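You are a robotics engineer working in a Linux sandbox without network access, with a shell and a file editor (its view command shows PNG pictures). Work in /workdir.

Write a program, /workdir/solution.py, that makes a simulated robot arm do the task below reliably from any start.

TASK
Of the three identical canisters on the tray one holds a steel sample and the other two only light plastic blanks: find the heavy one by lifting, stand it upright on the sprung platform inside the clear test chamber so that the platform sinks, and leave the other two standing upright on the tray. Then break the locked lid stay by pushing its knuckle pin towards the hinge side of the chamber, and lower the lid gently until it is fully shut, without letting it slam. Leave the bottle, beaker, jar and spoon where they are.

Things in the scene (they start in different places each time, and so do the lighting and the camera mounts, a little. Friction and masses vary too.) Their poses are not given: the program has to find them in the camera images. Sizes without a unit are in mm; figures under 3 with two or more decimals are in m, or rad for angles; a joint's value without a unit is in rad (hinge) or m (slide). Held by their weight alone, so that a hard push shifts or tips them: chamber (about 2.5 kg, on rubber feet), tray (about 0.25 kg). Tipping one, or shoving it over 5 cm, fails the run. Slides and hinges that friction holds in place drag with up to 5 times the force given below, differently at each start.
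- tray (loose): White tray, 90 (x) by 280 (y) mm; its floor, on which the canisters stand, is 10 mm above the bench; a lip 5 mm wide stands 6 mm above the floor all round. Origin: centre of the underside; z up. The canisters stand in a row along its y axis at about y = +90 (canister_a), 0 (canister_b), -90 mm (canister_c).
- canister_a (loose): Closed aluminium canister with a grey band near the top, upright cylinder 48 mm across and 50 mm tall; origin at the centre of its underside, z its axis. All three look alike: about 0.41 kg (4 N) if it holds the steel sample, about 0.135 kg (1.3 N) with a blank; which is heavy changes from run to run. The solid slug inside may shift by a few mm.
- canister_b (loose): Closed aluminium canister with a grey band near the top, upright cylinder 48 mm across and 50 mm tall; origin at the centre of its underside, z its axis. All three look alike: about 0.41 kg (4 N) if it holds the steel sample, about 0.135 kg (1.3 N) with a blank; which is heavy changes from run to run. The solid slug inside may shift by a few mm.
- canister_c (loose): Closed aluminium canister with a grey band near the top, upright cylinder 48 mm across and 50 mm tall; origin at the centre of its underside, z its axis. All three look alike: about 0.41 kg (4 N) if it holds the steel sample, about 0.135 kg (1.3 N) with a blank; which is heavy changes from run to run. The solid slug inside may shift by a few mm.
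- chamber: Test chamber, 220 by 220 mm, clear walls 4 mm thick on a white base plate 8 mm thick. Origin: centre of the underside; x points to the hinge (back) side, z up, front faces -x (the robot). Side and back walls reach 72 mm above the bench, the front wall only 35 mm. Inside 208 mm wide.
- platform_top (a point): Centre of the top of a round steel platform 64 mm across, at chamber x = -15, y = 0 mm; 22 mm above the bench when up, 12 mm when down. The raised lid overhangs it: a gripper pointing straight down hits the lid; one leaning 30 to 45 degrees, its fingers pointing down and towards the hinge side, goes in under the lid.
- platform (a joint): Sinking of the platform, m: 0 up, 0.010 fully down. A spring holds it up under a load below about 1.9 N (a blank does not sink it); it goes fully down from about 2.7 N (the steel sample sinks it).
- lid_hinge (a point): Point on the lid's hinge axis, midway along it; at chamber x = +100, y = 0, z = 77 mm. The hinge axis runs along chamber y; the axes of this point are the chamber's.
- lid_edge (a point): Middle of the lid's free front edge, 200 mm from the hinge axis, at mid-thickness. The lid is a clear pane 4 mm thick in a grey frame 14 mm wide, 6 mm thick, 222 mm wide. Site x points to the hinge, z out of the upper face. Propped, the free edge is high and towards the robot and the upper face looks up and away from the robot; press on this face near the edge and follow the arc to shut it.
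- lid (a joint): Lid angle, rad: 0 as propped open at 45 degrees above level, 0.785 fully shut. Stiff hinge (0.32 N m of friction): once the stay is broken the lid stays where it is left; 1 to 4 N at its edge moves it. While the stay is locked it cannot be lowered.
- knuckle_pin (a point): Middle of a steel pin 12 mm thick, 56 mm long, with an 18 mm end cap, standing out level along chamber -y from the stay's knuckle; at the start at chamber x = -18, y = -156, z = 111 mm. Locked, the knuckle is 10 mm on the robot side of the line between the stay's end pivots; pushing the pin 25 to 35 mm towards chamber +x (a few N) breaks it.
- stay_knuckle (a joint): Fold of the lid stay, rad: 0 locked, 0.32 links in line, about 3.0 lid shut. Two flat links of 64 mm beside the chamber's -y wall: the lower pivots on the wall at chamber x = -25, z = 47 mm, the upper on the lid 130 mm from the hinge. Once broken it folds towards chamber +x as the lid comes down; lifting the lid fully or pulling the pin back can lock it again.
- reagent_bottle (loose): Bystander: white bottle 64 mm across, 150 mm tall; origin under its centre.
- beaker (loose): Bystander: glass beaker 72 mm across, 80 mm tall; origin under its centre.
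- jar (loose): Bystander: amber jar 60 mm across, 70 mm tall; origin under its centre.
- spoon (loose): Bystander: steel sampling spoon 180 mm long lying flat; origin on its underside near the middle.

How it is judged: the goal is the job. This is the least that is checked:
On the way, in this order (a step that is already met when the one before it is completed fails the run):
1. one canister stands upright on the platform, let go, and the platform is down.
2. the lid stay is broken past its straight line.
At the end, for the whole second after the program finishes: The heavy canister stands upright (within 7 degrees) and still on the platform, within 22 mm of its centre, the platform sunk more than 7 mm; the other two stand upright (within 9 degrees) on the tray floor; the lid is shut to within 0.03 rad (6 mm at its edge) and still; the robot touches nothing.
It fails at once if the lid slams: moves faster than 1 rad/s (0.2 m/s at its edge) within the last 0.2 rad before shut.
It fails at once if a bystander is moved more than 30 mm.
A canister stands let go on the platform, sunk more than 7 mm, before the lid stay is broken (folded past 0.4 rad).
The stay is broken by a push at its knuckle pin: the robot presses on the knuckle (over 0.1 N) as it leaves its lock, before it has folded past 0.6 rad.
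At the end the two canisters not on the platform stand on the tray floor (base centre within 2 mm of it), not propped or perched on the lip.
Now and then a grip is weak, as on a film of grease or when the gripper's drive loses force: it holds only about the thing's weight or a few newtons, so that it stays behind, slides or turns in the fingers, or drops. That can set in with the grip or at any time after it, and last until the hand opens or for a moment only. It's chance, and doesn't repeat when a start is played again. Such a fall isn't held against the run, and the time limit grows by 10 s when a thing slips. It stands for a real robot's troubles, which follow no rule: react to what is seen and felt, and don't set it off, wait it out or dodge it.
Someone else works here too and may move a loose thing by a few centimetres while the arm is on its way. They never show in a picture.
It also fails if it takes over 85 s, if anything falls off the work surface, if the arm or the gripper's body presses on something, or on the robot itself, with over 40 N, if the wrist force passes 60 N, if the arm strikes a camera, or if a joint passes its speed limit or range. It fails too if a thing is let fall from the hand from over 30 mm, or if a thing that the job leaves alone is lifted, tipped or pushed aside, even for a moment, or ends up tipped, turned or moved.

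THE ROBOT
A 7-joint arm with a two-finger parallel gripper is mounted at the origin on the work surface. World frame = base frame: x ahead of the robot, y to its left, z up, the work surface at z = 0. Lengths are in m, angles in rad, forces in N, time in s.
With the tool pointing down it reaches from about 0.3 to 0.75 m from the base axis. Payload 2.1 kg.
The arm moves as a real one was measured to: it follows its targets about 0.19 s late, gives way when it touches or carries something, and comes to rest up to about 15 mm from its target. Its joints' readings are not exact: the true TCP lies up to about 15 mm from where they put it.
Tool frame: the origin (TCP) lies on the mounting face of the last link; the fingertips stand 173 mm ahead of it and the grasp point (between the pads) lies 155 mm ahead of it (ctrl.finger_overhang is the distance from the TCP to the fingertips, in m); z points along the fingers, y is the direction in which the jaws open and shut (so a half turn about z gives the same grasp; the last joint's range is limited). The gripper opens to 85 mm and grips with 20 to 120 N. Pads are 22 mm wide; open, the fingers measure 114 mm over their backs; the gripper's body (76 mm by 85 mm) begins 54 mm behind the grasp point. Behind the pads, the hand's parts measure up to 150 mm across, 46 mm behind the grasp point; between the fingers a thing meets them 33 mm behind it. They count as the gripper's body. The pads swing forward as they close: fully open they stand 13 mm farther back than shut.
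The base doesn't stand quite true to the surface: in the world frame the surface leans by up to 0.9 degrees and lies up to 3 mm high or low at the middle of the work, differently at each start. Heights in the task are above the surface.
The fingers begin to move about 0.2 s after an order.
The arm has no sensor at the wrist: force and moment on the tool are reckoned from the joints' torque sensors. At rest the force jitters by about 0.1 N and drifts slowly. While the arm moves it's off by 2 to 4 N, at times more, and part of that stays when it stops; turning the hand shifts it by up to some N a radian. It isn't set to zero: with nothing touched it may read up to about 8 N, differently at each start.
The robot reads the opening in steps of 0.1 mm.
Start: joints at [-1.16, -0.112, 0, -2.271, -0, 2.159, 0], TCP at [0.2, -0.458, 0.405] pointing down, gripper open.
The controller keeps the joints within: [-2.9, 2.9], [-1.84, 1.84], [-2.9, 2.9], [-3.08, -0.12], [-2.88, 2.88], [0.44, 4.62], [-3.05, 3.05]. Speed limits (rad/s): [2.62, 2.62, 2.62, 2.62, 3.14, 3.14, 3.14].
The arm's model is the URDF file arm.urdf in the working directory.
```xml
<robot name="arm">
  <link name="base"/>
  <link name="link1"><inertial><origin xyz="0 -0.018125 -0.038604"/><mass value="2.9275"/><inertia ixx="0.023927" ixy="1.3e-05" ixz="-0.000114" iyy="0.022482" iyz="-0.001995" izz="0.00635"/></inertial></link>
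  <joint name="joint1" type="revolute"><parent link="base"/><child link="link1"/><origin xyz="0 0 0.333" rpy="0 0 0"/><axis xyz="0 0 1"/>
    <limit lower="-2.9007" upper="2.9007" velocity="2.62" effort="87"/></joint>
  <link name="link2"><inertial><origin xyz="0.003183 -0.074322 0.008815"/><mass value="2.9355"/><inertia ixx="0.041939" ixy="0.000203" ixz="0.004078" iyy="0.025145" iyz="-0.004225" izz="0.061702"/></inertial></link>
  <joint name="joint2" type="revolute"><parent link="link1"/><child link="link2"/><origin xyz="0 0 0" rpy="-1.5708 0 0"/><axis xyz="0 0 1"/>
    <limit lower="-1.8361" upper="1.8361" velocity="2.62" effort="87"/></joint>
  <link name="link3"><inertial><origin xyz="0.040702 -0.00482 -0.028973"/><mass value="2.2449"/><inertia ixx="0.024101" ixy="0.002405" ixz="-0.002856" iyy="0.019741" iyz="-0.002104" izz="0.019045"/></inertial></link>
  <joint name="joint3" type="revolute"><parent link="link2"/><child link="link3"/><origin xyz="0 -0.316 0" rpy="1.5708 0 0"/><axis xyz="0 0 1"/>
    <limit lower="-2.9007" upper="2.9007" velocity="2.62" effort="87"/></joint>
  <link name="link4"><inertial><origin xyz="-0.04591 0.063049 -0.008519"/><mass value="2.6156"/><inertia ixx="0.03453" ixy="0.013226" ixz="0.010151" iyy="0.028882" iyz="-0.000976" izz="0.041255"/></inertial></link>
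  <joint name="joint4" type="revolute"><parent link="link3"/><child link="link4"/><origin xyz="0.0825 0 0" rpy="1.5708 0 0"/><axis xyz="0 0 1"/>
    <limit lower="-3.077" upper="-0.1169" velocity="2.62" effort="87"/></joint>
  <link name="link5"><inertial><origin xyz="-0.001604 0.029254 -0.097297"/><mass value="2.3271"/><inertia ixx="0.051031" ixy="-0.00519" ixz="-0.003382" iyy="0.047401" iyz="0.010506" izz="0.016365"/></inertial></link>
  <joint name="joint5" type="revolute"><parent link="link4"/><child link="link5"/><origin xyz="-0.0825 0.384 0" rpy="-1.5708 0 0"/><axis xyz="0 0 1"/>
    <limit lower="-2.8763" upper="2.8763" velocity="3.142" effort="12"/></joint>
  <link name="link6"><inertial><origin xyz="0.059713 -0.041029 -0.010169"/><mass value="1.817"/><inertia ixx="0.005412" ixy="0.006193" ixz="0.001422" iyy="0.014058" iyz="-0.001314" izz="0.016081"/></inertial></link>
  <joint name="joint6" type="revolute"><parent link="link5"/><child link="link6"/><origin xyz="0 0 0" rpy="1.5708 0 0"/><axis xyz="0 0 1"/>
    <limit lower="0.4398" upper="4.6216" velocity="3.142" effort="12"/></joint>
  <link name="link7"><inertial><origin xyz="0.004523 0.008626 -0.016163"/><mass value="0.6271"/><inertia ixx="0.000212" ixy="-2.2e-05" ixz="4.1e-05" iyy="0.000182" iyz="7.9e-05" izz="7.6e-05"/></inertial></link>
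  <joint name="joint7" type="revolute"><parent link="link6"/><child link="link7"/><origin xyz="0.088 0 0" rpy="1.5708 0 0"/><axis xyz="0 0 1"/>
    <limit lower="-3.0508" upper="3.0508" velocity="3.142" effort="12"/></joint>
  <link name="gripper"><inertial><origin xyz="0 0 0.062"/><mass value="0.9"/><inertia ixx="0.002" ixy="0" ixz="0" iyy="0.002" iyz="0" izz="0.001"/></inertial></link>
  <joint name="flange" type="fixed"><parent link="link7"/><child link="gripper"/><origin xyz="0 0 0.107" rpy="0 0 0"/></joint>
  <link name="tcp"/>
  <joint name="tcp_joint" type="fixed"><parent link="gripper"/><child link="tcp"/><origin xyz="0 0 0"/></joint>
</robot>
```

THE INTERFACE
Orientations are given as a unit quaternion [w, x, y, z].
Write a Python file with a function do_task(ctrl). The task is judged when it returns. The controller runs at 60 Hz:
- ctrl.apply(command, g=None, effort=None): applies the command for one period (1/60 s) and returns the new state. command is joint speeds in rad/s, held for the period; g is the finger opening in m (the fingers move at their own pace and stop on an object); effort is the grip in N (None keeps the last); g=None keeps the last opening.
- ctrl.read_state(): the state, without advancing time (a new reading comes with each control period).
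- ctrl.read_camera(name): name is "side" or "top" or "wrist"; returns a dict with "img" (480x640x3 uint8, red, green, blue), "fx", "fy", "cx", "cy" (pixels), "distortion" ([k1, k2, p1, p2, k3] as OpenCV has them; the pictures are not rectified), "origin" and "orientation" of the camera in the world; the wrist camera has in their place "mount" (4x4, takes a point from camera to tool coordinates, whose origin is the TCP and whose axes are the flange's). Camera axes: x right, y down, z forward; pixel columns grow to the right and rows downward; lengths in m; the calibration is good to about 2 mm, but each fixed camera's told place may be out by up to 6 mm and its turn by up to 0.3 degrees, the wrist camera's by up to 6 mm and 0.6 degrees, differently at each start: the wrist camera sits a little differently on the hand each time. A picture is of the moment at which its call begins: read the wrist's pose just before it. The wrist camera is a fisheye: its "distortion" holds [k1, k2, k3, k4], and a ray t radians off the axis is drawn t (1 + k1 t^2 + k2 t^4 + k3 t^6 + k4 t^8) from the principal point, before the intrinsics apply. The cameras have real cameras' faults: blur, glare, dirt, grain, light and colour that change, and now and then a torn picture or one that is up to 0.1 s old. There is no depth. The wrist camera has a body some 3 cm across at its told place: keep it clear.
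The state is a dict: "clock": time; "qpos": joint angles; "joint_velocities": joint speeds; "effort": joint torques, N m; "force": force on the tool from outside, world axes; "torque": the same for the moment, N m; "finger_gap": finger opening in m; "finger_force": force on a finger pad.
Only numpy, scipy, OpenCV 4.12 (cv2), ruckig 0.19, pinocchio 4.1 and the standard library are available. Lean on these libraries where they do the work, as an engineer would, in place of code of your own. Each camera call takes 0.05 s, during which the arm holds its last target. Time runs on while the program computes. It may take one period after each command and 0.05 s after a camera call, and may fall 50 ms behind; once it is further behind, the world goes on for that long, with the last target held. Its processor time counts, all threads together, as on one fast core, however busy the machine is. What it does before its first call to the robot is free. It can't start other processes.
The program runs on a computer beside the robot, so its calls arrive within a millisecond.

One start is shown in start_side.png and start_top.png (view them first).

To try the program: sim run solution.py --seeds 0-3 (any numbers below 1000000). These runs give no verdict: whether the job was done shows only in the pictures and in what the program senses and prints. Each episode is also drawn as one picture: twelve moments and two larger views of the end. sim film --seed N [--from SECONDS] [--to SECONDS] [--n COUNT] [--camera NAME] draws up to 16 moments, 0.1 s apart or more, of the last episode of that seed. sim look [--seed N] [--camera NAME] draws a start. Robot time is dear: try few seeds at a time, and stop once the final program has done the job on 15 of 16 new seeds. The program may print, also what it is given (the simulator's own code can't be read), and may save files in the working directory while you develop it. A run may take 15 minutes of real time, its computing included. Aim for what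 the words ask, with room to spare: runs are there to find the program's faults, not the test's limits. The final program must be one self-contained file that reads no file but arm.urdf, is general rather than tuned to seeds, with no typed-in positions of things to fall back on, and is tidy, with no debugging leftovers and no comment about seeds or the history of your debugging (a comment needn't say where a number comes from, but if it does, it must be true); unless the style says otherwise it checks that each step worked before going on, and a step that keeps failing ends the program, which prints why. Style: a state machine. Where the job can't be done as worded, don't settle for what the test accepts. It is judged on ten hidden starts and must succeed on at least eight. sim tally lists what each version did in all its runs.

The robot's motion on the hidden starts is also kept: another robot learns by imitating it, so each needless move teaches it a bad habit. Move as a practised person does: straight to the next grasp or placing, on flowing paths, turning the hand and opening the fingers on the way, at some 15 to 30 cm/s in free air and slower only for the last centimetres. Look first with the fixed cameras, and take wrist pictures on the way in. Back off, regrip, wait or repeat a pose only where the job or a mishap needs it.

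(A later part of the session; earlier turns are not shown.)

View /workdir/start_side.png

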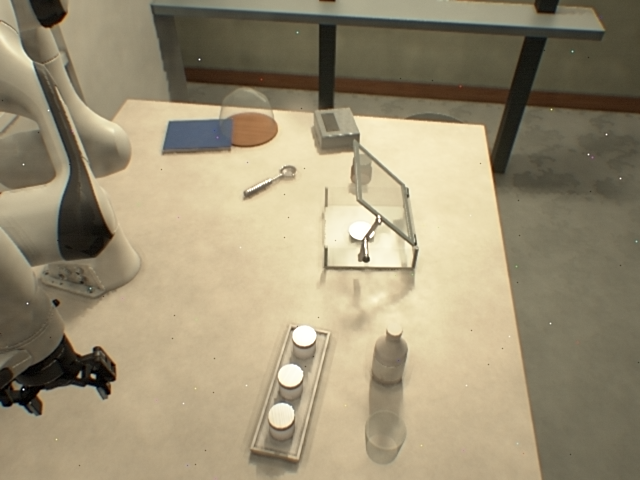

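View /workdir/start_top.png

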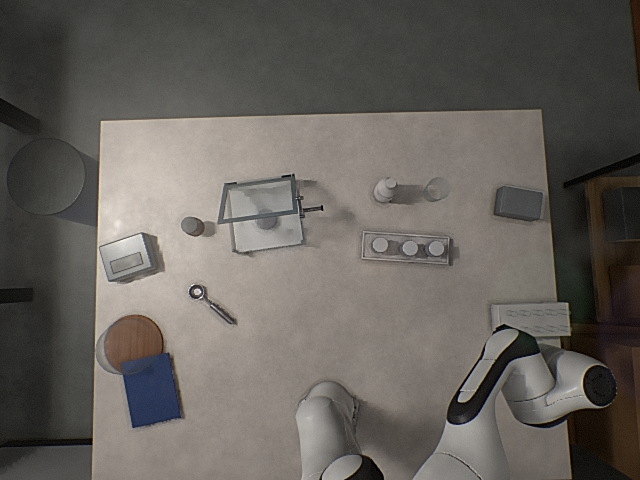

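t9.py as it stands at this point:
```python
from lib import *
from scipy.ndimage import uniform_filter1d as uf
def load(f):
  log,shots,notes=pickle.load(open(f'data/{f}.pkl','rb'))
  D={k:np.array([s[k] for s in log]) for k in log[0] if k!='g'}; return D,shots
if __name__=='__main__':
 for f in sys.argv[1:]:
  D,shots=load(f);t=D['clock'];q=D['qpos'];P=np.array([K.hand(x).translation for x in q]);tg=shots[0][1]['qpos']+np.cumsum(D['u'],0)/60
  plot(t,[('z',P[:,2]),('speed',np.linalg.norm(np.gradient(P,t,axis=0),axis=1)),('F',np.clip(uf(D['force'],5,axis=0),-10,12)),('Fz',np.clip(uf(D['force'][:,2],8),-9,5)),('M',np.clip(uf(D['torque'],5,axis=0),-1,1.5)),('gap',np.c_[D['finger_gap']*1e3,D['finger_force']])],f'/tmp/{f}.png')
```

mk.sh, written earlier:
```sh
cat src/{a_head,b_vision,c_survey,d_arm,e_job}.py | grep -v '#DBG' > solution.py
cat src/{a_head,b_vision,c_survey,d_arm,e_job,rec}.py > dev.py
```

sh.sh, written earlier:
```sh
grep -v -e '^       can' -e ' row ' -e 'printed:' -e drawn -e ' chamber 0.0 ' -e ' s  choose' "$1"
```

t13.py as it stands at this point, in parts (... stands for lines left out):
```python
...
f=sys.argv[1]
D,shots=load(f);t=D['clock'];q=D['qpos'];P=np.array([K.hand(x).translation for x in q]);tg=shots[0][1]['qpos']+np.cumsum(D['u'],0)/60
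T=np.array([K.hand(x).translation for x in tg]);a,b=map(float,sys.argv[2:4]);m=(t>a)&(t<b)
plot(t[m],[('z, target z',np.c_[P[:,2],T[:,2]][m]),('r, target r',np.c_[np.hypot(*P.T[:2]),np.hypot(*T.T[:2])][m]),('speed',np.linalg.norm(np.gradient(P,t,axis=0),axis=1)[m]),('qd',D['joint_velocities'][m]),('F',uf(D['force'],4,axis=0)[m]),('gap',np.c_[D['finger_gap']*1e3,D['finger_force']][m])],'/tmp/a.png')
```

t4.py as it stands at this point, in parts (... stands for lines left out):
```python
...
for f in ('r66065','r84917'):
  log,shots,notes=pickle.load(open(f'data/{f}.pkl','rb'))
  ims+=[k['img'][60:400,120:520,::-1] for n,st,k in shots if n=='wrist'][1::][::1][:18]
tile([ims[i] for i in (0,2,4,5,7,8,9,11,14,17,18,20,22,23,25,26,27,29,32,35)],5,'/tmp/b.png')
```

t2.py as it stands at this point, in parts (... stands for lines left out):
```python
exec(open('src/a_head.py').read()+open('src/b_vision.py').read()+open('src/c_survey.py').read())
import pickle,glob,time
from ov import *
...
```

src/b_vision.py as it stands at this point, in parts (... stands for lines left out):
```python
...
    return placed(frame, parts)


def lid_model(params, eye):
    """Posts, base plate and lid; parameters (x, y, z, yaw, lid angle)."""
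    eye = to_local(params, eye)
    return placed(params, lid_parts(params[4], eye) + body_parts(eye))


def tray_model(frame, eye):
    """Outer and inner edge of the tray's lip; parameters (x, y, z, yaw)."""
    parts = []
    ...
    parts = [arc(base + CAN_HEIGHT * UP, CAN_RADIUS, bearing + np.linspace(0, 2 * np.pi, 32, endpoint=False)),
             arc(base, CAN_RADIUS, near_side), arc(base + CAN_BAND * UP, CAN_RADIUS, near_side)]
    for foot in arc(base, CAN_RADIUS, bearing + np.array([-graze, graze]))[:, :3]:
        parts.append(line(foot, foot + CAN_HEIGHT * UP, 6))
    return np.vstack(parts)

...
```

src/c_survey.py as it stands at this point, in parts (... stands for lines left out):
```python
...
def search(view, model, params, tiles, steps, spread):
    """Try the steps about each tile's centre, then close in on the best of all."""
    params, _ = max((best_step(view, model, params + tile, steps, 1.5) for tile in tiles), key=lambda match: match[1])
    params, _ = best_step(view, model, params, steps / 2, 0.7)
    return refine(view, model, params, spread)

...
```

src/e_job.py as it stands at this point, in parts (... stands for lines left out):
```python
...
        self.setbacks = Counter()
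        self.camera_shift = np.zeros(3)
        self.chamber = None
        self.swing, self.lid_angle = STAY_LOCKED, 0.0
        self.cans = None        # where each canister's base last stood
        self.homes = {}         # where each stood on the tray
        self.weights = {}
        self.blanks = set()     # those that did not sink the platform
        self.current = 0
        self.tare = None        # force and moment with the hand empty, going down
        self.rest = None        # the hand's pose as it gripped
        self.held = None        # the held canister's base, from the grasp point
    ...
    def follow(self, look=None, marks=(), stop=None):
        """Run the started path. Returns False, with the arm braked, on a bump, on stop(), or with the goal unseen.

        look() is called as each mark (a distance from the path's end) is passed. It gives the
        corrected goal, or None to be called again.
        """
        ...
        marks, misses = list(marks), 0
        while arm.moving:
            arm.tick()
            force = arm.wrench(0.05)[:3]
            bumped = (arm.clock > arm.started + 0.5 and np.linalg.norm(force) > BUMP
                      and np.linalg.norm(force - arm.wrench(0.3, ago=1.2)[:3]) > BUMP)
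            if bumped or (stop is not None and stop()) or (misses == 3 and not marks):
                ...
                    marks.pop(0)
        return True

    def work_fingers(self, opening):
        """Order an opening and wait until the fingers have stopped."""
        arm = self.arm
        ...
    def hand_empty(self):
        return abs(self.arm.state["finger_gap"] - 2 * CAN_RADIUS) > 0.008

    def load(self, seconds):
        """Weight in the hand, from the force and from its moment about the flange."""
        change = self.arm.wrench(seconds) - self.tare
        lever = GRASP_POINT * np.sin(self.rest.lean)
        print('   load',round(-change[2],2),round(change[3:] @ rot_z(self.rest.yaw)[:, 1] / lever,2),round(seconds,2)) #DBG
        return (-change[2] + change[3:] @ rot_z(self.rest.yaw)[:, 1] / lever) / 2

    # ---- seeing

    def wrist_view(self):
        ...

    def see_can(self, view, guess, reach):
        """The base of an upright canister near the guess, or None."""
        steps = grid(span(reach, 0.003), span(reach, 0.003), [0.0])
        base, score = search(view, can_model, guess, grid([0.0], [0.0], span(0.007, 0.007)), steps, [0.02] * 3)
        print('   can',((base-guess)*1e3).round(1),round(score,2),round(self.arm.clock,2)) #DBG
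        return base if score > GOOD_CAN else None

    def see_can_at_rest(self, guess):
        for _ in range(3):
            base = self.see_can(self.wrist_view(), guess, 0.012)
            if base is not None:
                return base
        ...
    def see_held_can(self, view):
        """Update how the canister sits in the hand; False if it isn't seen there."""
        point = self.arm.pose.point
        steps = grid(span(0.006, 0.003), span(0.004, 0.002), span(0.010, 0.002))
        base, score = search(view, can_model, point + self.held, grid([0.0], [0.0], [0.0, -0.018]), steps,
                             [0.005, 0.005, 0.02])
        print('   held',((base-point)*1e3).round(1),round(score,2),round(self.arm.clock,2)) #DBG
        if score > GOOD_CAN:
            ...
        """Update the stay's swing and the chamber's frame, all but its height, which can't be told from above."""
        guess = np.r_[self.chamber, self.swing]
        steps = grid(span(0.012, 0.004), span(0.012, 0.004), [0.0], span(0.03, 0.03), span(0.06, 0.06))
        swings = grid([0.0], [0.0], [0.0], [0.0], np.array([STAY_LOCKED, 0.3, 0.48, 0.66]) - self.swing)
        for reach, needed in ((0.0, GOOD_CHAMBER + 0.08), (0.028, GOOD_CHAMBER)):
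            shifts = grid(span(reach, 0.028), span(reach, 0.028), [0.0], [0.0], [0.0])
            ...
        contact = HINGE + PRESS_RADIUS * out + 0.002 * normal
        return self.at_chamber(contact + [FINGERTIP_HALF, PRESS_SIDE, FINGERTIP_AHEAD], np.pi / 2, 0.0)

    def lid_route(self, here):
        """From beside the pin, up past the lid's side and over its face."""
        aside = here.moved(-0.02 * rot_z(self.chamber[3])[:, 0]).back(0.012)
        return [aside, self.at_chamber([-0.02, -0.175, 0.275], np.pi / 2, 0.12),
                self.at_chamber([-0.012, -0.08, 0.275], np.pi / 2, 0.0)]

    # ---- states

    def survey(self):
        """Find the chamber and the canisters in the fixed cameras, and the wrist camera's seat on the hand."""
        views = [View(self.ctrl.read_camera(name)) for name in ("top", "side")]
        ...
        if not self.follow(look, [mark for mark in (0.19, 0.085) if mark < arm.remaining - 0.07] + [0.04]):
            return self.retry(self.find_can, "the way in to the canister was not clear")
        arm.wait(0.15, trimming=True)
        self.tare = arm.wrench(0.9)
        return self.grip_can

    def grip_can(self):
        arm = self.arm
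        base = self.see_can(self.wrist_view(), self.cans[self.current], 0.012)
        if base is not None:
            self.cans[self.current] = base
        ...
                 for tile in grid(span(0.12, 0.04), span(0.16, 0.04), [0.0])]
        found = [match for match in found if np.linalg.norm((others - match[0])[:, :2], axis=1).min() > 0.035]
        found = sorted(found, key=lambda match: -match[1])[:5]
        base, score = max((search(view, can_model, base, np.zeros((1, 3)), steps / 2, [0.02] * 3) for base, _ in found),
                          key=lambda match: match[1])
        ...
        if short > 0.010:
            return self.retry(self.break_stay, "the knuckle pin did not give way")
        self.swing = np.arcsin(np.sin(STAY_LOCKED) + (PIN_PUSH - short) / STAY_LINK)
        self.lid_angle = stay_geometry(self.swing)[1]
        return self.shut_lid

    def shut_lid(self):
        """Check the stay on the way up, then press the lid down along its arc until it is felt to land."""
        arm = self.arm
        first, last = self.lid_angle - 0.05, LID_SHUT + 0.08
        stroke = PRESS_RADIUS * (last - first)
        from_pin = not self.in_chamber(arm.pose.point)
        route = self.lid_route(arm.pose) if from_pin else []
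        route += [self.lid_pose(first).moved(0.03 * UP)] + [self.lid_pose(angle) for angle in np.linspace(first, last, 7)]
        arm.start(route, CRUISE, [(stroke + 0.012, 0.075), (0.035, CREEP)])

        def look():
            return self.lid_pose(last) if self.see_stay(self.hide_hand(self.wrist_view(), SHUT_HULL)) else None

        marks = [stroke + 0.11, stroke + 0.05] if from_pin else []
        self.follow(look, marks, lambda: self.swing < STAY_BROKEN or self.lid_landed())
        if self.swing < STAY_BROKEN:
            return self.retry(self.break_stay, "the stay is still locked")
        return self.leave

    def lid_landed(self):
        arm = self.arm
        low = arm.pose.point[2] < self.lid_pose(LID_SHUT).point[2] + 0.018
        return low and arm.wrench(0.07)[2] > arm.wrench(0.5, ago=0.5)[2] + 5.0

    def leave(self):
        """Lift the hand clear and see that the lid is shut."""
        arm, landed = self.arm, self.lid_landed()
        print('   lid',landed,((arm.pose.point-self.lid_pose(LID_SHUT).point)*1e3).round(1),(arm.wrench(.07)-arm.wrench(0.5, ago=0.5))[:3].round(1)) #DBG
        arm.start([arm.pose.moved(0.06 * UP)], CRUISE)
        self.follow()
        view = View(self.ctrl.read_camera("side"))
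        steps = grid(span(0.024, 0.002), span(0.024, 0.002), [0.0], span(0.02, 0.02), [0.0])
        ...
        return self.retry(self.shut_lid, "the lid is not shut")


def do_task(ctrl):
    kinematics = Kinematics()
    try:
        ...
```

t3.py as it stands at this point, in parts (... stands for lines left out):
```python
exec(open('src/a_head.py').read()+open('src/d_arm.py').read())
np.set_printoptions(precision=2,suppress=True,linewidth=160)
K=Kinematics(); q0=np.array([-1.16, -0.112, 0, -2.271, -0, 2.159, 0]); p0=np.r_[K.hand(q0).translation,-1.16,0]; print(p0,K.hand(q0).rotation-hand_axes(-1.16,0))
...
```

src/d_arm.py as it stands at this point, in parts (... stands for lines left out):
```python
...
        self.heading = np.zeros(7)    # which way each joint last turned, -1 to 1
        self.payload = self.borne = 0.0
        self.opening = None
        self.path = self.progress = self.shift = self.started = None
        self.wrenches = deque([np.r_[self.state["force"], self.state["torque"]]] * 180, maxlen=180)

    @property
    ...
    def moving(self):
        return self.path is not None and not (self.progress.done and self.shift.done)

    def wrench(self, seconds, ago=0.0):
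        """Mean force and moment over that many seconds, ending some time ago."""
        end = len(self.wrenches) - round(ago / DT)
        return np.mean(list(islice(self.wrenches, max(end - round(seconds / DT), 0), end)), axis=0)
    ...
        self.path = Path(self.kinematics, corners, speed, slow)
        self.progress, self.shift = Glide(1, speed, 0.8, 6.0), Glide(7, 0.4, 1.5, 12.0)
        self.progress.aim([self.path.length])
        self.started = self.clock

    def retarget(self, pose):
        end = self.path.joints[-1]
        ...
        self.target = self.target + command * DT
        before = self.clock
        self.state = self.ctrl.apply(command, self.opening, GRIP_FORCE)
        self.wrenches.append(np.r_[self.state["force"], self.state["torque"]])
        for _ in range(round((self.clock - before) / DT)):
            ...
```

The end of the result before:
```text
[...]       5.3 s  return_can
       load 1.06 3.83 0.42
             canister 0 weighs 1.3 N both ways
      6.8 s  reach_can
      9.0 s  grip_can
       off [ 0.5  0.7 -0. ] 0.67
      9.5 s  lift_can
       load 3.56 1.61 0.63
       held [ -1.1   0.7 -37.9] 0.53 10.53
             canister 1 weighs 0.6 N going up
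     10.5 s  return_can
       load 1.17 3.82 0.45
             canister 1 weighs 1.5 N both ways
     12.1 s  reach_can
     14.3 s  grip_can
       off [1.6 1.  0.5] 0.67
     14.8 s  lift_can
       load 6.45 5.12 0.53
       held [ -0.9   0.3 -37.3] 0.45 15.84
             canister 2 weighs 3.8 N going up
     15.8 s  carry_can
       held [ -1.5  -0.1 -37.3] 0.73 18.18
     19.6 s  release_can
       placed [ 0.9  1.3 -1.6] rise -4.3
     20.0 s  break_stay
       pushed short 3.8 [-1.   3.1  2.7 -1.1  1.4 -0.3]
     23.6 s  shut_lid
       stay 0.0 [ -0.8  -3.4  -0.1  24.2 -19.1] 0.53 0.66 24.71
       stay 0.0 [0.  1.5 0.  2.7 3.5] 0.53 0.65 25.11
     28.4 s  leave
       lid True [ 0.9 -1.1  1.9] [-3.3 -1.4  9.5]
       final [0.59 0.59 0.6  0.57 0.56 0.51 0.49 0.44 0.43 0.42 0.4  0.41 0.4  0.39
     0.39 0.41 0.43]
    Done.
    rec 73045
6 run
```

```bash
cd /workdir; grep -A14 '12.2 s  reach_can' o1.txt | head -16; cat > t16.py <<'E'
from t9 import *
np.set_printoptions(precision=2)
ims=[]
D,shots=load('r18052');W=[(st,k) for n,st,k in shots if n=='wrist']; shift=match_pads(W[0][1])[0]
for st,k in W:
  if 13<st['clock']<20.7:
    v=View(k,campose(st,k,shift));g=K.hand(st['qpos']).translation-.04*UP
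    if st['clock']<14.4: continue
    b,s=search(v,can_model,g,grid([0],[0],span(.007,.007)),grid(span(.012,.003),span(.012,.003),[0]),[.02]*3);print(st['clock'],(b-g)*1e3,s)
    ims.append(overlay(k,v,[(can_model,b)],s=6,box=(270,220,400,330)))
tile(ims,3,'/tmp/a.png')
body=lambda p,eye:placed(p,body_parts(to_local(p,eye)))
ims=[]
for f in ('r47156','r66065','r31558','r28006','r7495','r87616','r50886','r18052','r8972','r73045'):
  D,shots=load(f);V=[View(k) for n,st,k in shots[:2]];ch,_=find_frame(V,chamber_model);k=shots[-1][2];v=View(k)
  p,s=search(v,body,ch,np.zeros((1,4)),grid(span(.04,.002),span(.04,.002),[0],[0]),[.02,.02,1e-4,.03])
  lid=lambda a,eye:placed(p,lid_parts(a[0],to_local(p,eye)))
  A=LID_SHUT+np.r_[.03,0,-.02,-.04,-.06,-.1,-.2]
  print(f,(p-ch)*1e3,round(s,2),np.array([Sighting(v,lid,np.array([a])).scores(np.zeros((1,1)))[0] for a in A]))
  ims.append(overlay(k,v,[(body,p),(lid,[LID_SHUT])],s=3,margin=12))
tile(ims,4,'/tmp/b.png')
E
python3 t16.py
```

View /tmp/a.png

View /tmp/b.png

```text
     12.2 s  reach_can
       row [-1.6  2.1  0.6] 0.48
       can [ 13.7   2.8 -12.3] 0.71 12.93
       row [ 6.4 -0.1 -2.5] 0.63
       can [ 0.2  0.1 -0.3] 0.74 13.47
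     14.5 s  grip_can
       can [ 5.6 -4.8 -0.3] 0.5 14.49
       off [ 8.6 -2.8  0.2] 0.67
     15.0 s  lift_can
       load 6.38 2.4 0.53
       held [ -4.9   2.2 -32.7] 0.48 15.96
             canister 2 weighs 2.4 N going up
     16.0 s  return_can
       load 3.6 6.89 0.52
             canister 2 weighs 3.8 N both ways
14.4917 [ 6.91 -5.61  0.14] 0.4993969798088074
15.9583 [-5.42  2.42  7.4 ] 0.46580806374549866
18.3083 [-6.71  1.08  7.56] 0.5668991804122925
18.7417 [-5.93  0.12  7.41] 0.6444110870361328
19.2083 [-6.04 -0.43  7.36] 0.6208988428115845
r47156 [ -2.15 -16.06   0.   -17.91] 0.6 [0.24 0.25 0.26 0.29 0.34 0.44 0.2 ]
r66065 [-12.8   7.2  -0.    2.9] 0.7 [0.34 0.37 0.41 0.37 0.45 0.49 0.32]
r31558 [-1.19  3.69  0.   10.32] 0.76 [0.58 0.62 0.6  0.59 0.52 0.38 0.24]
r28006 [-3.07  3.72 -0.   12.56] 0.71 [0.52 0.59 0.51 0.48 0.47 0.36 0.17]
r7495 [ 0.9  -8.71  0.    8.52] 0.72 [0.09 0.18 0.23 0.27 0.28 0.31 0.26]
r87616 [ 5.3  -2.29  0.   -0.18] 0.75 [0.22 0.25 0.24 0.28 0.34 0.34 0.39]
r50886 [-29.12 -21.4    0.    -1.79] 0.64 [0.3  0.29 0.27 0.31 0.36 0.34 0.32]
r18052 [ -3.15  -7.34  -0.   -12.41] 0.61 [0.15 0.24 0.27 0.29 0.32 0.35 0.21]
r8972 [  0.4  -10.74   0.     2.79] 0.58 [0.32 0.34 0.36 0.37 0.39 0.32 0.23]
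r73045 [  0.33  -0.9   -0.   -13.62] 0.68 [0.43 0.49 0.47 0.45 0.39 0.35 0.19]
```

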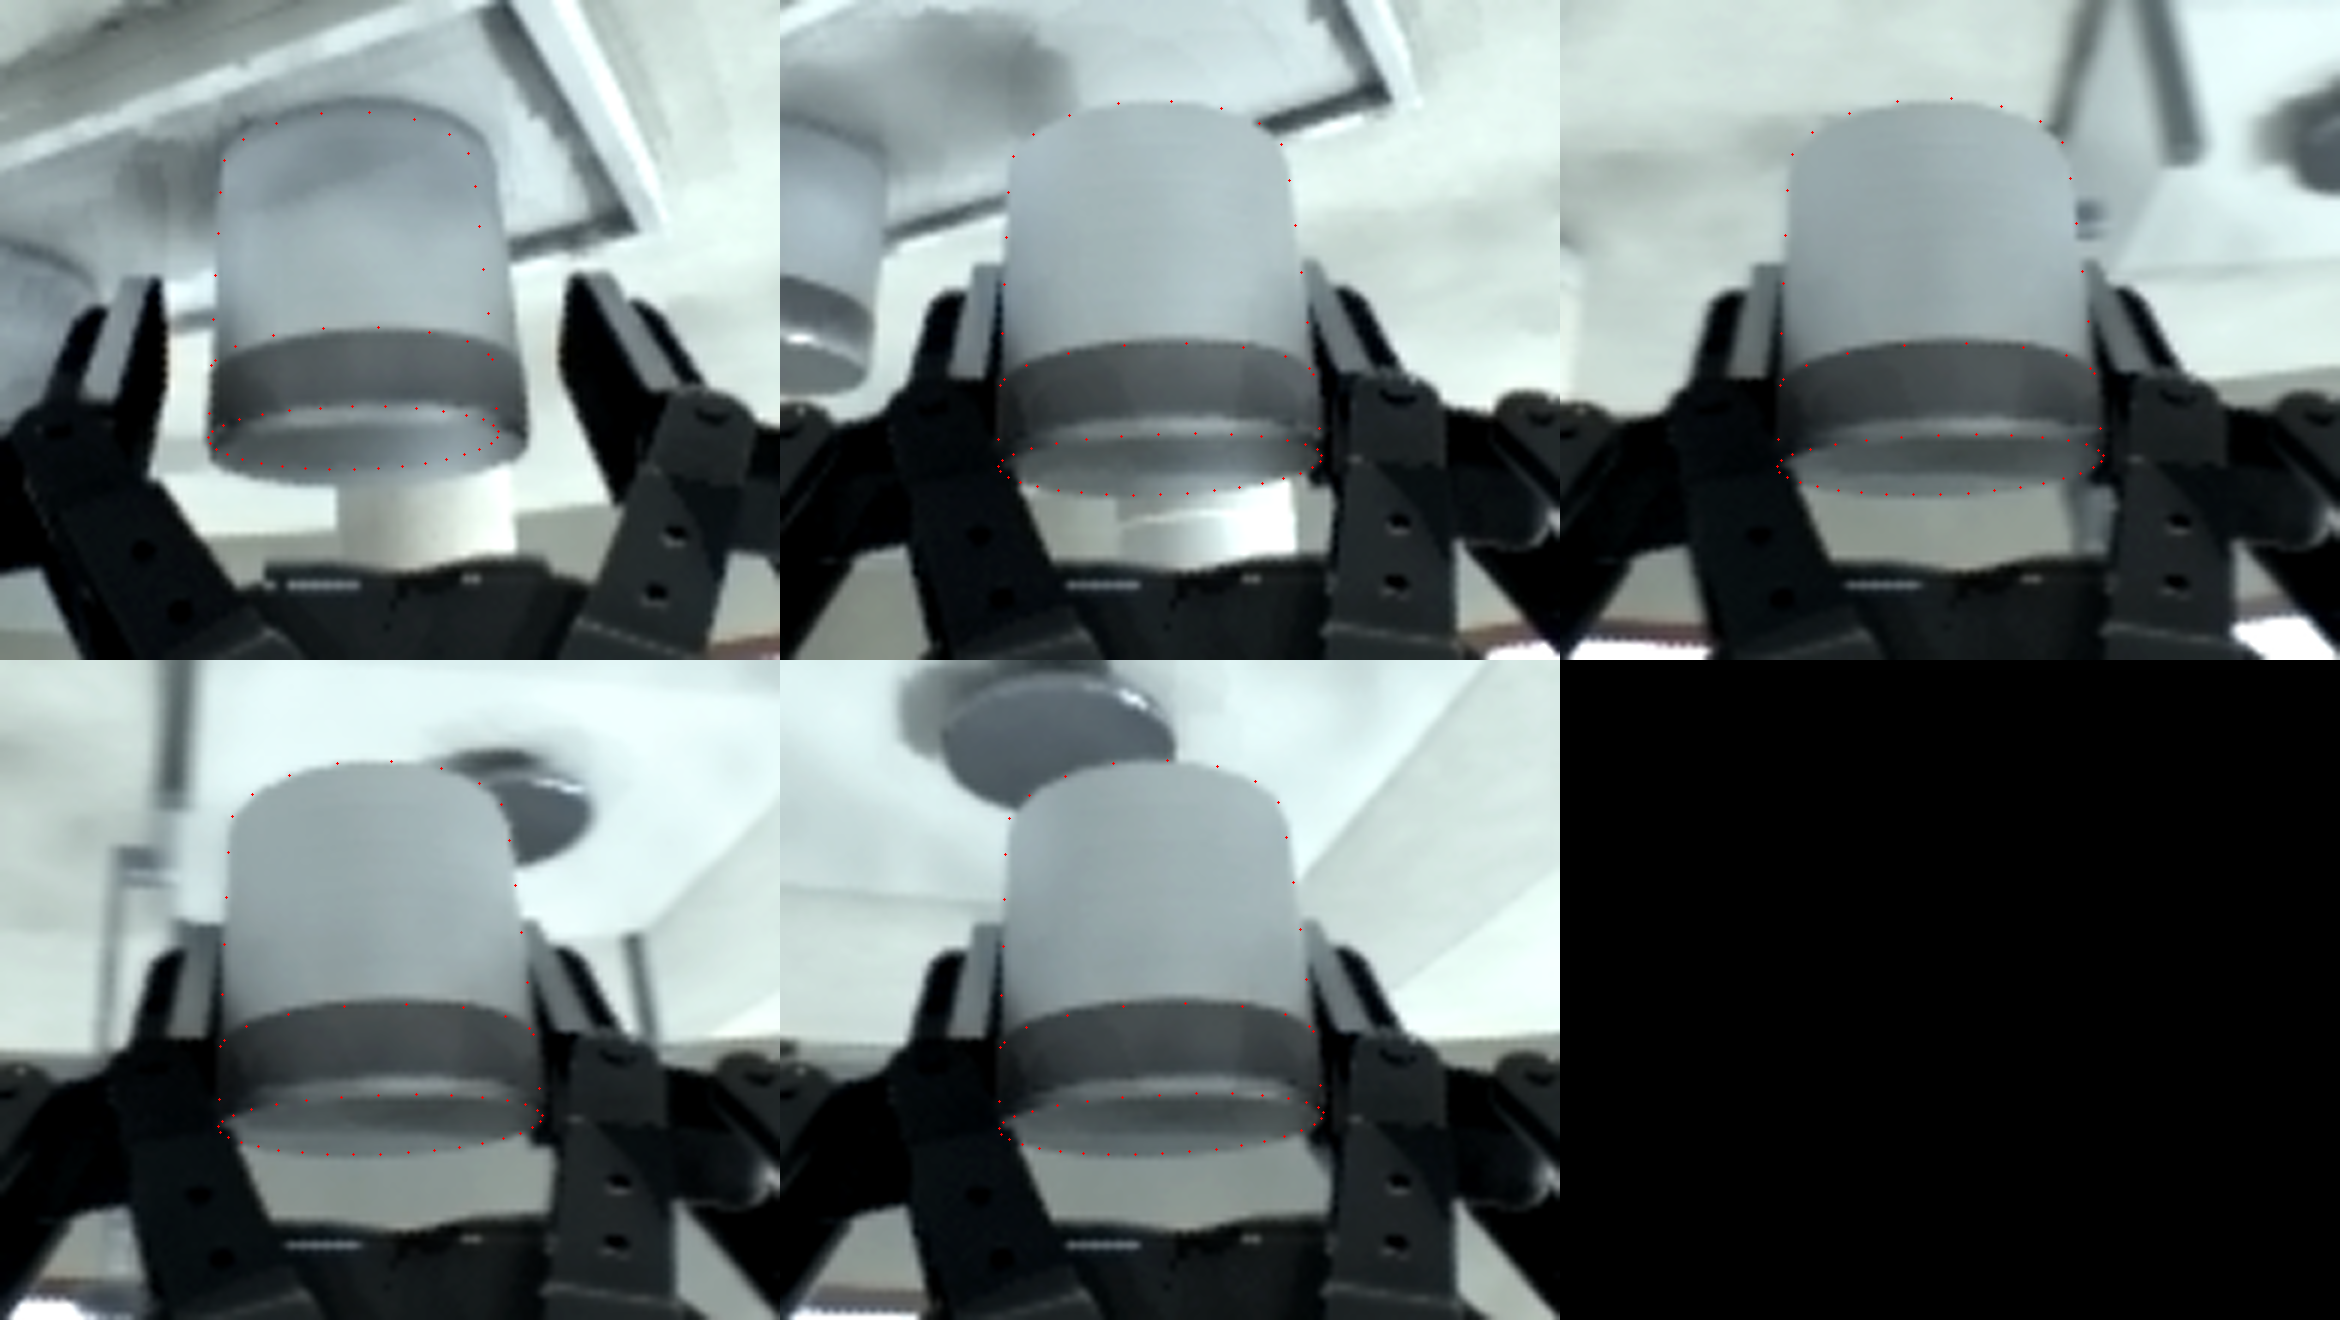

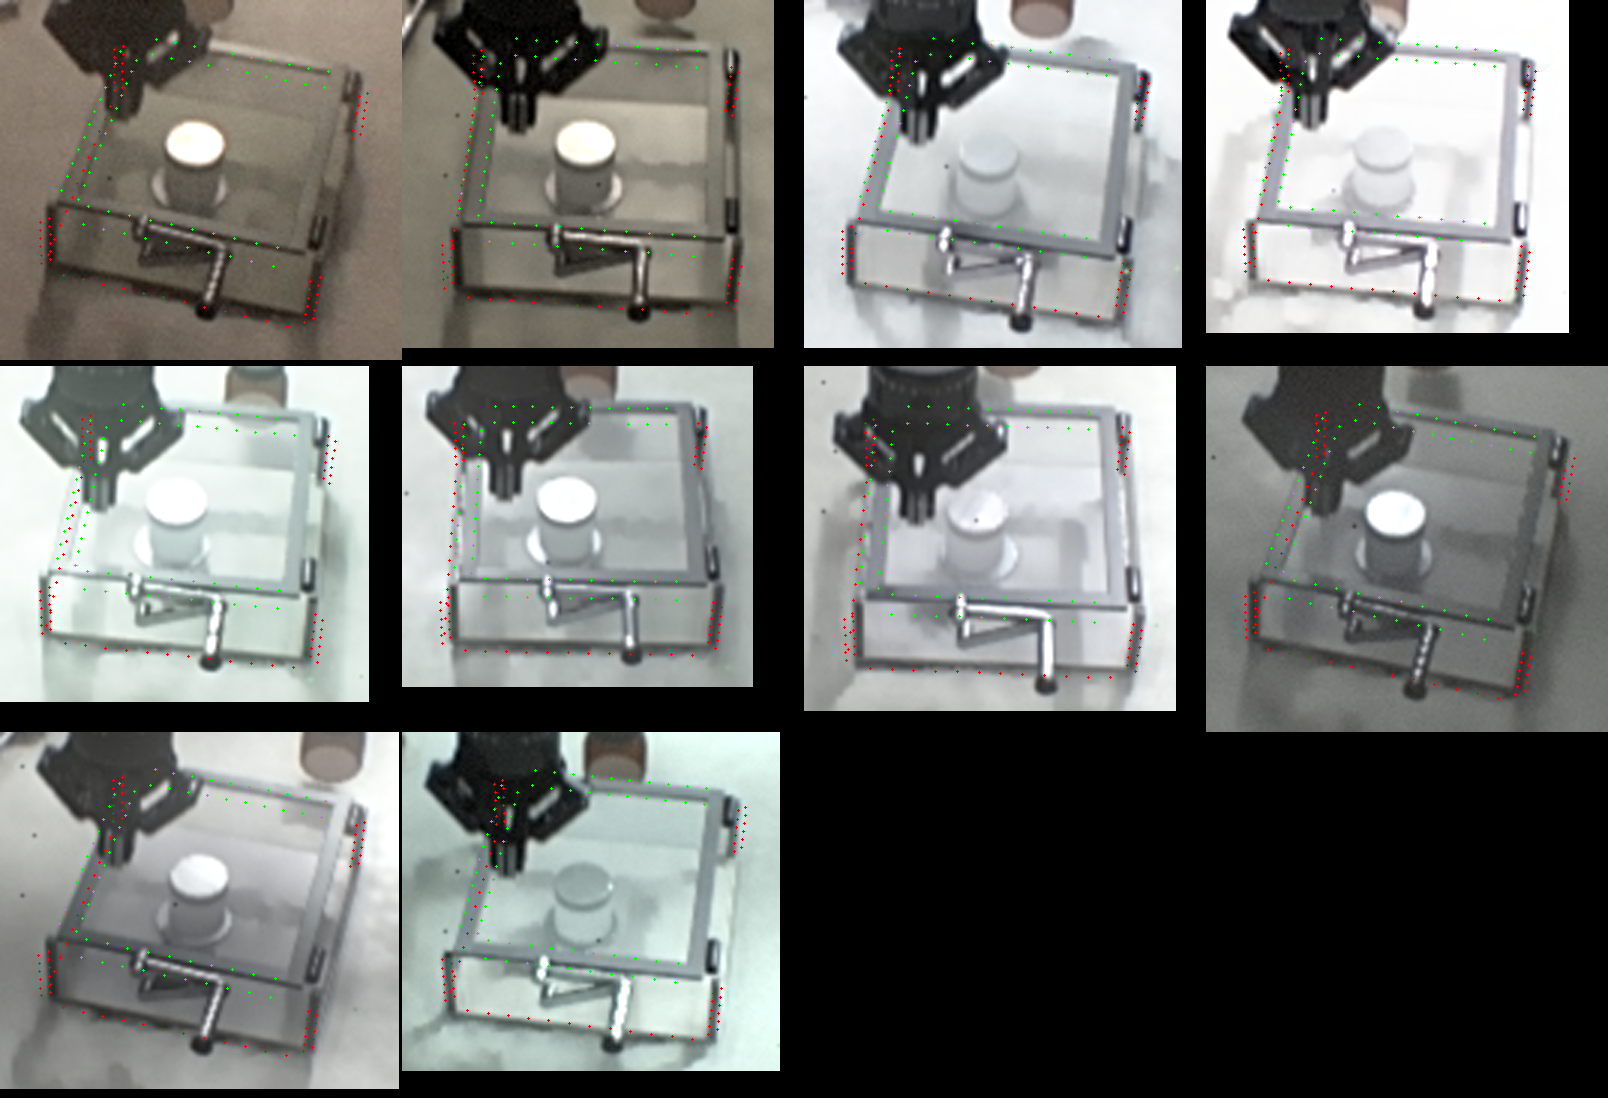

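```bash
cd /workdir; python3 - <<'E'
s=open('src/b_vision.py').read()
a=s.index("def lid_model");b=s.index("def tray_model");s=s[:a]+s[b:]
s=s.replace("foot + CAN_HEIGHT * UP, 6))","foot + CAN_HEIGHT * UP, 9))")
open('src/b_vision.py','w').write(s)
s=open('src/c_survey.py').read()
s=s.replace("steps / 2, 0.7)","steps * 0.4, 0.7)")
open('src/c_survey.py','w').write(s)
s=open('src/e_job.py').read()
s=s.replace('''        steps = grid(span(reach, 0.003), span(reach, 0.003), [0.0])
        base, score = search(view, can_model, guess, grid([0.0], [0.0], span(0.007, 0.007)), steps, [0.02] * 3)''','''        steps = grid(span(reach, reach / 11), span(reach, reach / 11), span(0.012, 0.003))
        base, score = search(view, can_model, guess, np.zeros((1, 3)), steps, [0.02] * 3)''')
s=s.replace("guess, 0.012)","guess, 0.016)").replace("self.cans[self.current], 0.012)","self.cans[self.current], 0.016)")
s=s.replace("steps = grid(span(0.006, 0.003), span(0.004, 0.002), span(0.010, 0.002))","steps = grid(span(0.010, 0.002), span(0.008, 0.002), span(0.010, 0.002))").replace("[0.005, 0.005, 0.02])","[0.02] * 3)")
a=s.index("    def load(");b=s.index("    # ---- seeing")
s=s[:a]+'''    def load(self, seconds):
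        return self.tare - self.arm.wrench(seconds)[2]

'''+s[b:]
s=s.replace("self.tare = arm.wrench(0.9)","self.tare = arm.wrench(0.9)[2]").replace("# force and moment with the hand empty","# upward force read with the hand empty")
a=s.index("        look() is called");b=s.index("    def work_fingers")
s=s[:a]+'''        look() is called as each mark (a distance from the path's end) is passed, and gives the
        corrected goal or None. It is called again if it saw nothing, or if the last mark's goal
        jumps, as it does in a stale picture.
        """
        arm = self.arm
        marks, looks, lost, aim = list(marks), 0, False, arm.goal.point
        while arm.moving:
            arm.tick()
            force = arm.force(0.05)
            bumped = (arm.clock > arm.started + 0.5 and np.linalg.norm(force) > BUMP
                      and np.linalg.norm(force - arm.force(0.3, ago=1.2)) > BUMP)
            if bumped or lost or (stop is not None and stop()):
                arm.brake()
                return False
            if marks and arm.remaining < marks[0]:
                goal, looks = look(), looks + 1
                settled = goal is not None and (len(marks) > 1 or np.linalg.norm(goal.point - aim) < 0.007)
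                if goal is not None:
                    arm.retarget(goal)
                    aim = goal.point
                if settled or looks == 3:
                    marks, looks = marks[1:], 0
                    lost = goal is None and not marks
        return True

'''+s[b:]
s=s.replace("arm.wrench(","arm.force(")
a=s.index("    def shut_lid");b=s.index("def do_task")
s=s[:a]+'''    def shut_lid(self):
        """Check the stay on the way up, then press the lid down along its arc until it is felt to land."""
        arm = self.arm
        first, last = 0.0, LID_SHUT + 0.08
        stroke = PRESS_RADIUS * (last - first)
        press = [self.lid_pose(angle) for angle in np.linspace(first, last, 7)]
        arm.start(self.lid_route(arm.pose) + [press[0].moved(0.03 * UP)] + press,
                  CRUISE, [(stroke + 0.012, 0.07), (0.04, CREEP)])

        def look():
            return self.lid_pose(last) if self.see_stay(self.hide_hand(self.wrist_view(), SHUT_HULL)) else None

        def landed():
            low = arm.pose.point[2] < self.lid_pose(LID_SHUT).point[2] + 0.014
            return low and arm.force(0.07)[2] > arm.force(0.5, ago=0.5)[2] + 5.0

        self.follow(look, [stroke + 0.11, stroke + 0.05], lambda: self.swing < STAY_BROKEN or landed())
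        print('   lid',landed(),((arm.pose.point-self.lid_pose(LID_SHUT).point)*1e3).round(1),(arm.force(.07)-arm.force(0.5, ago=0.5)).round(1)) #DBG
        if self.swing < STAY_BROKEN:
            return self.retry(self.break_stay, "the stay is still locked")
        return self.leave if landed() else self.retry(self.shut_lid, "the lid was not felt to land")

    def leave(self):
        self.arm.start([self.arm.pose.moved(0.06 * UP)], CRUISE)
        self.follow()
        self.arm.wait(LAG)
        return None


'''+s[b:]
s=s.replace("self.swing, self.lid_angle = STAY_LOCKED, 0.0","self.swing = STAY_LOCKED").replace("        self.lid_angle = stay_geometry(self.swing)[1]\n","")
a=s.index("    def lid_route");b=s.index("    # ---- states")
s=s[:a]+'''    def lid_route(self, here):
        """Up past the lid's side, or off its face, to above its raised edge."""
        over = self.at_chamber([-0.012, -0.08, 0.275], np.pi / 2, 0.0)
        if self.in_chamber(here.point):
            return [here.moved((over.point[2] - here.point[2]) * UP), over]
        off_the_pin = here.moved(-0.02 * rot_z(self.chamber[3])[:, 0]).back(0.012)
        return [off_the_pin, self.at_chamber([-0.02, -0.175, 0.275], np.pi / 2, 0.12), over]

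'''+s[b:]
s=s.replace("        first, last = 0.0, LID_SHUT + 0.08\n        stroke = PRESS_RADIUS * (last - first)","        last = LID_SHUT + 0.08\n        stroke = PRESS_RADIUS * last").replace("np.linspace(first, last, 7)","np.linspace(0.0, last, 7)")
s=s.replace("self.lid_pose(last) if","self.lid_pose(last) if").replace("[STAY_LOCKED, 0.3, 0.48, 0.66]","[STAY_LOCKED, 0.3, 0.48, 0.66, 0.84, 1.02]")
open('src/e_job.py','w').write(s)
s=open('src/d_arm.py').read()
s=s.replace("def wrench(","def force(").replace("Mean force and moment over","Mean force on the tool over").replace('np.r_[self.state["force"], self.state["torque"]]','self.state["force"]').replace("self.wrenches","self.forces")
s=s.replace("self.path = self.progress","self.path = self.goal = self.progress").replace("        self.started = self.clock\n","        self.goal, self.started = poses[-1], self.clock\n")
open('src/d_arm.py','w').write(s)
E
cat > src/inj.py <<'E'


_carry=Job.carry_can; _lift=Job.lift_can; _ap=_Rec.apply
_S={'t':None,'done':False}
def _arm(job,kind):
    n=int(abs(REC.shots[0][2]['origin'][0])*1e7)%100000
    k,dt=PLAN.get(n,('carry',1.0))
    if k==kind and _S['t'] is None: _S['t']=job.arm.clock+dt; print('INJECT at',_S['t'])
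def carry_can(self): _arm(self,'carry'); return _carry(self)
def lift_can(self): _arm(self,'lift'); return _lift(self)
Job.carry_can=carry_can; Job.lift_can=lift_can
def _apply(s,u,g=None,effort=None):
    t=s.c.read_state()['clock']
    if _S['t'] is not None and _S['t']-.2<t<_S['t']+.05 and g==0: g=0.052
    return _ap(s,u,g,effort)
_Rec.apply=_apply
E
bash mk.sh; (cat dev.py; echo "PLAN={84917:('carry',1.0),8972:('carry',1.9),28006:('carry',2.45),7495:('lift',.85)}"; cat src/inj.py) > inj.py; for s in 2 11 5 7; do sim run inj.py --seeds $s; done > o2.txt; bash sh.sh o2.txt
```

```text
seed 2: stopped at 56.73 s: the program stopped with an error, or used up its computing time (56.73 s, 1.18 s of it while the program computed)
  peaks (forces smoothed over 0.04 s; joint_speed as a share of its limit): {'wrist_N': 15.2, 'joint_speed': 0.46}; upsets: ['chamber was moved 19 mm at 17.5 s']
    Traceback (most recent call last):
      File "/workdir/inj.py", line 1147, in do_task
        _pk.dump((r.log,r.shots,r.notes),open(f'data/r{n}.pkl','wb')); print('rec',n)
        ~~~~~~~~^^^^^^^^^^^^^^^^^^^^^^^^^^^^^^^^^^^^^^^^^^^^^^^^^^^^^
    OSError: [Errno 27] File too large
      0.0 s  survey
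        [ 0.0059  0.0002 -0.0029] 0.84 [ 0.572  0.145 -0.    -0.132] 0.57 [ 0.481 -0.23   0.    -0.176] 0.48
      0.9 s  reach_can
      3.9 s  grip_can
       off [ 0.9 -1.   0.8] 0.67
      4.4 s  lift_can
             the canister slipped out of the fingers
      5.4 s  find_can
       found [ 0.471 -0.318  0.01 ] 0.7 [ 0.469 -0.314  0.082]
      6.4 s  reach_can
      8.2 s  grip_can
       off [ 1.9 -0.5  1. ] 0.67
      8.7 s  lift_can
       held [  0.1   0.1 -40.5] 0.53 9.68
             canister 0 weighs 3.9 N going up
      9.7 s  carry_can
    INJECT at 10.6833
             the canister slipped out of the fingers
     11.5 s  find_can
       found [ 0.52  -0.121  0.011] 0.62 [ 0.439 -0.007  0.138]
     12.4 s  reach_can
     14.7 s  grip_can
       off [-1.7 -0.7  2.4] 0.67
     15.2 s  lift_can
       held [ -1.9   0.  -37. ] 0.59 16.17
     16.2 s  carry_can
       held [ -1.7   0.1 -37.2] 0.52 18.22
       held [ -1.8   0.1 -37.2] 0.53 18.28
     19.8 s  release_can
       placed [ 1.8  0.4 11. ] rise 7.9
             the platform did not sink
     20.2 s  grip_can
       off [ 4.7  0.4 20.4] 0.67
             the canister was not between the pads
     20.2 s  reach_can
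     22.1 s  grip_can
       off [-2.1  0.7  2.2] 0.66
     22.6 s  lift_can
       held [ -4.7  -0.3 -36.5] 0.6 23.57
     23.6 s  return_can
     27.8 s  reach_can
     30.0 s  grip_can
       off [ 0.5 -0.1  0.7] 0.67
     30.5 s  lift_can
       held [  1.4   0.1 -38.6] 0.52 31.52
             canister 1 weighs 1.6 N going up
     31.5 s  return_can
             canister 1 weighs 1.6 N both ways
     33.1 s  reach_can
             the way in to the canister was not clear
     34.9 s  find_can
       found [0.628 0.027 0.015] 0.44 [ 0.49  -0.137  0.069]
     35.4 s  reach_can
             the way in to the canister was not clear
     37.7 s  find_can
       found [0.586 0.147 0.009] 0.44 [0.646 0.035 0.109]
     38.2 s  reach_can
     40.9 s  grip_can
       off [ 9.1  2.5 -7.5] 0.67
             the canister was not between the pads
     40.9 s  reach_can
     42.8 s  grip_can
       off [ 7.6  0.3 -7.5] 0.67
             the fingers did not close on the canister
     43.6 s  find_can
       found [ 0.573  0.19  -0.009] 0.55 [0.571 0.186 0.039]
     44.5 s  reach_can
     46.6 s  grip_can
       off [ 6.7 -0.1 -6.9] 0.67
             the fingers did not close on the canister
     47.4 s  find_can
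       found [ 0.574  0.19  -0.009] 0.51 [0.571 0.187 0.038]
     48.3 s  reach_can
     50.3 s  grip_can
       off [ 7.2 -0.  -7.2] 0.66
             the fingers did not close on the canister
     51.1 s  find_can
       found [ 0.573  0.189 -0.008] 0.53 [0.571 0.187 0.038]
     52.1 s  reach_can
     54.0 s  grip_can
       off [ 7.9  0.3 -8.1] 0.67
             the canister was not between the pads
     54.0 s  reach_can
     55.9 s  grip_can
       off [ 6.7  0.3 -7.1] 0.67
    Stopped: the fingers did not close on the canister, 4 times.
1 run
seed 11: ran (18.9 s, 1.07 s of it while the program computed)
  peaks (forces smoothed over 0.04 s; joint_speed as a share of its limit): {'wrist_N': 20.62, 'joint_speed': 0.48}
      0.0 s  survey
        [ 0.0063 -0.0005 -0.002 ] 0.84 [ 0.554  0.161 -0.    -0.143] 0.54 [ 0.446 -0.217  0.    -0.142] 0.57
      0.9 s  reach_can
      3.8 s  grip_can
       off [-0.   0.1  0.5] 0.67
      4.3 s  lift_can
       held [  0.1   0.4 -38.4] 0.54 5.33
             canister 0 weighs 4.0 N going up
      5.3 s  carry_can
    INJECT at 7.2333
             the canister slipped out of the fingers
      7.9 s  find_can
       found [0.499 0.159 0.009] 0.43 [0.459 0.166 0.129]
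      8.9 s  reach_can
     10.8 s  grip_can
       off [ 0.6  0.3 -0.6] 0.67
             the fingers did not close on the canister
     11.6 s  find_can
       found [ 0.598 -0.045  0.009] 0.46 [0.498 0.157 0.047]
     12.5 s  reach_can
             the way in to the canister was not clear
     14.7 s  find_can
       found [0.531 0.086 0.007] 0.37 [ 0.581 -0.015  0.125]
             the canister was not found standing
     15.3 s  find_can
       found [0.531 0.085 0.007] 0.36 [ 0.581 -0.015  0.125]
             the canister was not found standing
     16.0 s  find_can
       found [0.531 0.084 0.008] 0.38 [ 0.581 -0.015  0.125]
             the canister was not found standing
     16.6 s  find_can
       found [0.531 0.086 0.007] 0.37 [ 0.581 -0.015  0.125]
    Stopped: the canister was not found standing, 4 times.
    rec 8972
1 run
seed 5: ran (18.22 s, 0.96 s of it while the program computed)
  peaks (forces smoothed over 0.04 s; joint_speed as a share of its limit): {'wrist_N': 5.04, 'joint_speed': 0.46}
      0.0 s  survey
        [-0.0027 -0.0003 -0.0004] 0.8 [ 0.597  0.185 -0.    -0.071] 0.65 [ 0.439 -0.246  0.    -0.174] 0.68
      0.9 s  reach_can
      3.7 s  grip_can
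       off [0.6 0.3 1.3] 0.67
      4.1 s  lift_can
       held [  0.7   0.2 -37.7] 0.59 5.14
             canister 0 weighs 1.0 N going up
      5.1 s  return_can
             canister 0 weighs 1.0 N both ways
      6.7 s  reach_can
      8.9 s  grip_can
       off [ 0.6 -0.2  0.8] 0.67
      9.4 s  lift_can
       held [  0.6   0.2 -37.7] 0.62 10.44
             canister 1 weighs 4.4 N going up
     10.4 s  carry_can
    INJECT at 12.8917
       held [  0.5   0.9 -37.7] 0.5 12.91
             the canister slipped out of the fingers
     13.6 s  find_can
       found [0.728 0.26  0.025] 0.35 [0.594 0.185 0.061]
             the canister was not found standing
     14.5 s  find_can
       found [0.726 0.259 0.025] 0.37 [0.594 0.185 0.061]
             the canister was not found standing
     15.2 s  find_can
       found [0.727 0.259 0.025] 0.37 [0.594 0.185 0.061]
             the canister was not found standing
     16.0 s  find_can
       found [0.727 0.26  0.025] 0.36 [0.594 0.185 0.061]
    Stopped: the canister was not found standing, 4 times.
    rec 28006
1 run
seed 7: ran (30.31 s, 0.88 s of it while the program computed)
  peaks (forces smoothed over 0.04 s; joint_speed as a share of its limit): {'wrist_N': 11.31, 'joint_speed': 0.52}
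      0.0 s  survey
        [ 0.0016  0.0026 -0.0047] 0.84 [ 0.587  0.194 -0.    -0.087] 0.62 [ 0.466 -0.219  0.     0.169] 0.53
      1.0 s  reach_can
      4.0 s  grip_can
       off [-0.6  1.5  1.2] 0.67
      4.5 s  lift_can
    INJECT at 5.3167
       held [  2.9  -0.7 -70.5] 0.71 5.48
             the canister slid in the fingers
      5.5 s  put_down_to_regrip
      5.8 s  find_can
       found [ 0.49  -0.31   0.011] 0.76 [ 0.479 -0.311  0.082]
      6.7 s  reach_can
      8.5 s  grip_can
       off [-0.4 -0.1  2. ] 0.67
      9.0 s  lift_can
       held [ -3.4   2.3 -37.2] 0.57 9.99
             canister 0 weighs 1.2 N going up
     10.0 s  return_can
             canister 0 weighs 1.2 N both ways
     11.6 s  reach_can
     13.9 s  grip_can
       off [-0.1  0.7 -0.2] 0.67
     14.4 s  lift_can
       held [ -2.1   0.7 -37.9] 0.55 15.43
             canister 1 weighs 4.3 N going up
     15.4 s  carry_can
       held [ -0.1   0.4 -38.9] 0.48 17.86
     19.3 s  release_can
       placed [1.1 1.1 1.4] rise -1.1
     19.7 s  break_stay
       pushed short 1.4 [-5.7 -3.8  1.3]
     23.3 s  shut_lid
       stay 0.0 [ 0.1 -2.1 -0.1  8.3 42.3] 0.63 0.73 24.34
       stay 0.0 [ -7.9  -1.8   0.   61.1 -14.2] 0.62 0.66 24.74
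       stay 0.0 [  7.4   2.8  -0.1 -62.5  66.8] 0.68 0.68 24.81
       stay 0.0 [ 0.1 -0.4 -0.1  1.1 -9.4] 0.67 0.67 24.88
       lid True [-0.4 -0.9  6.2] [-3.  -1.7  8.8]
     28.1 s  leave
    Done.
    rec 7495
1 run
```

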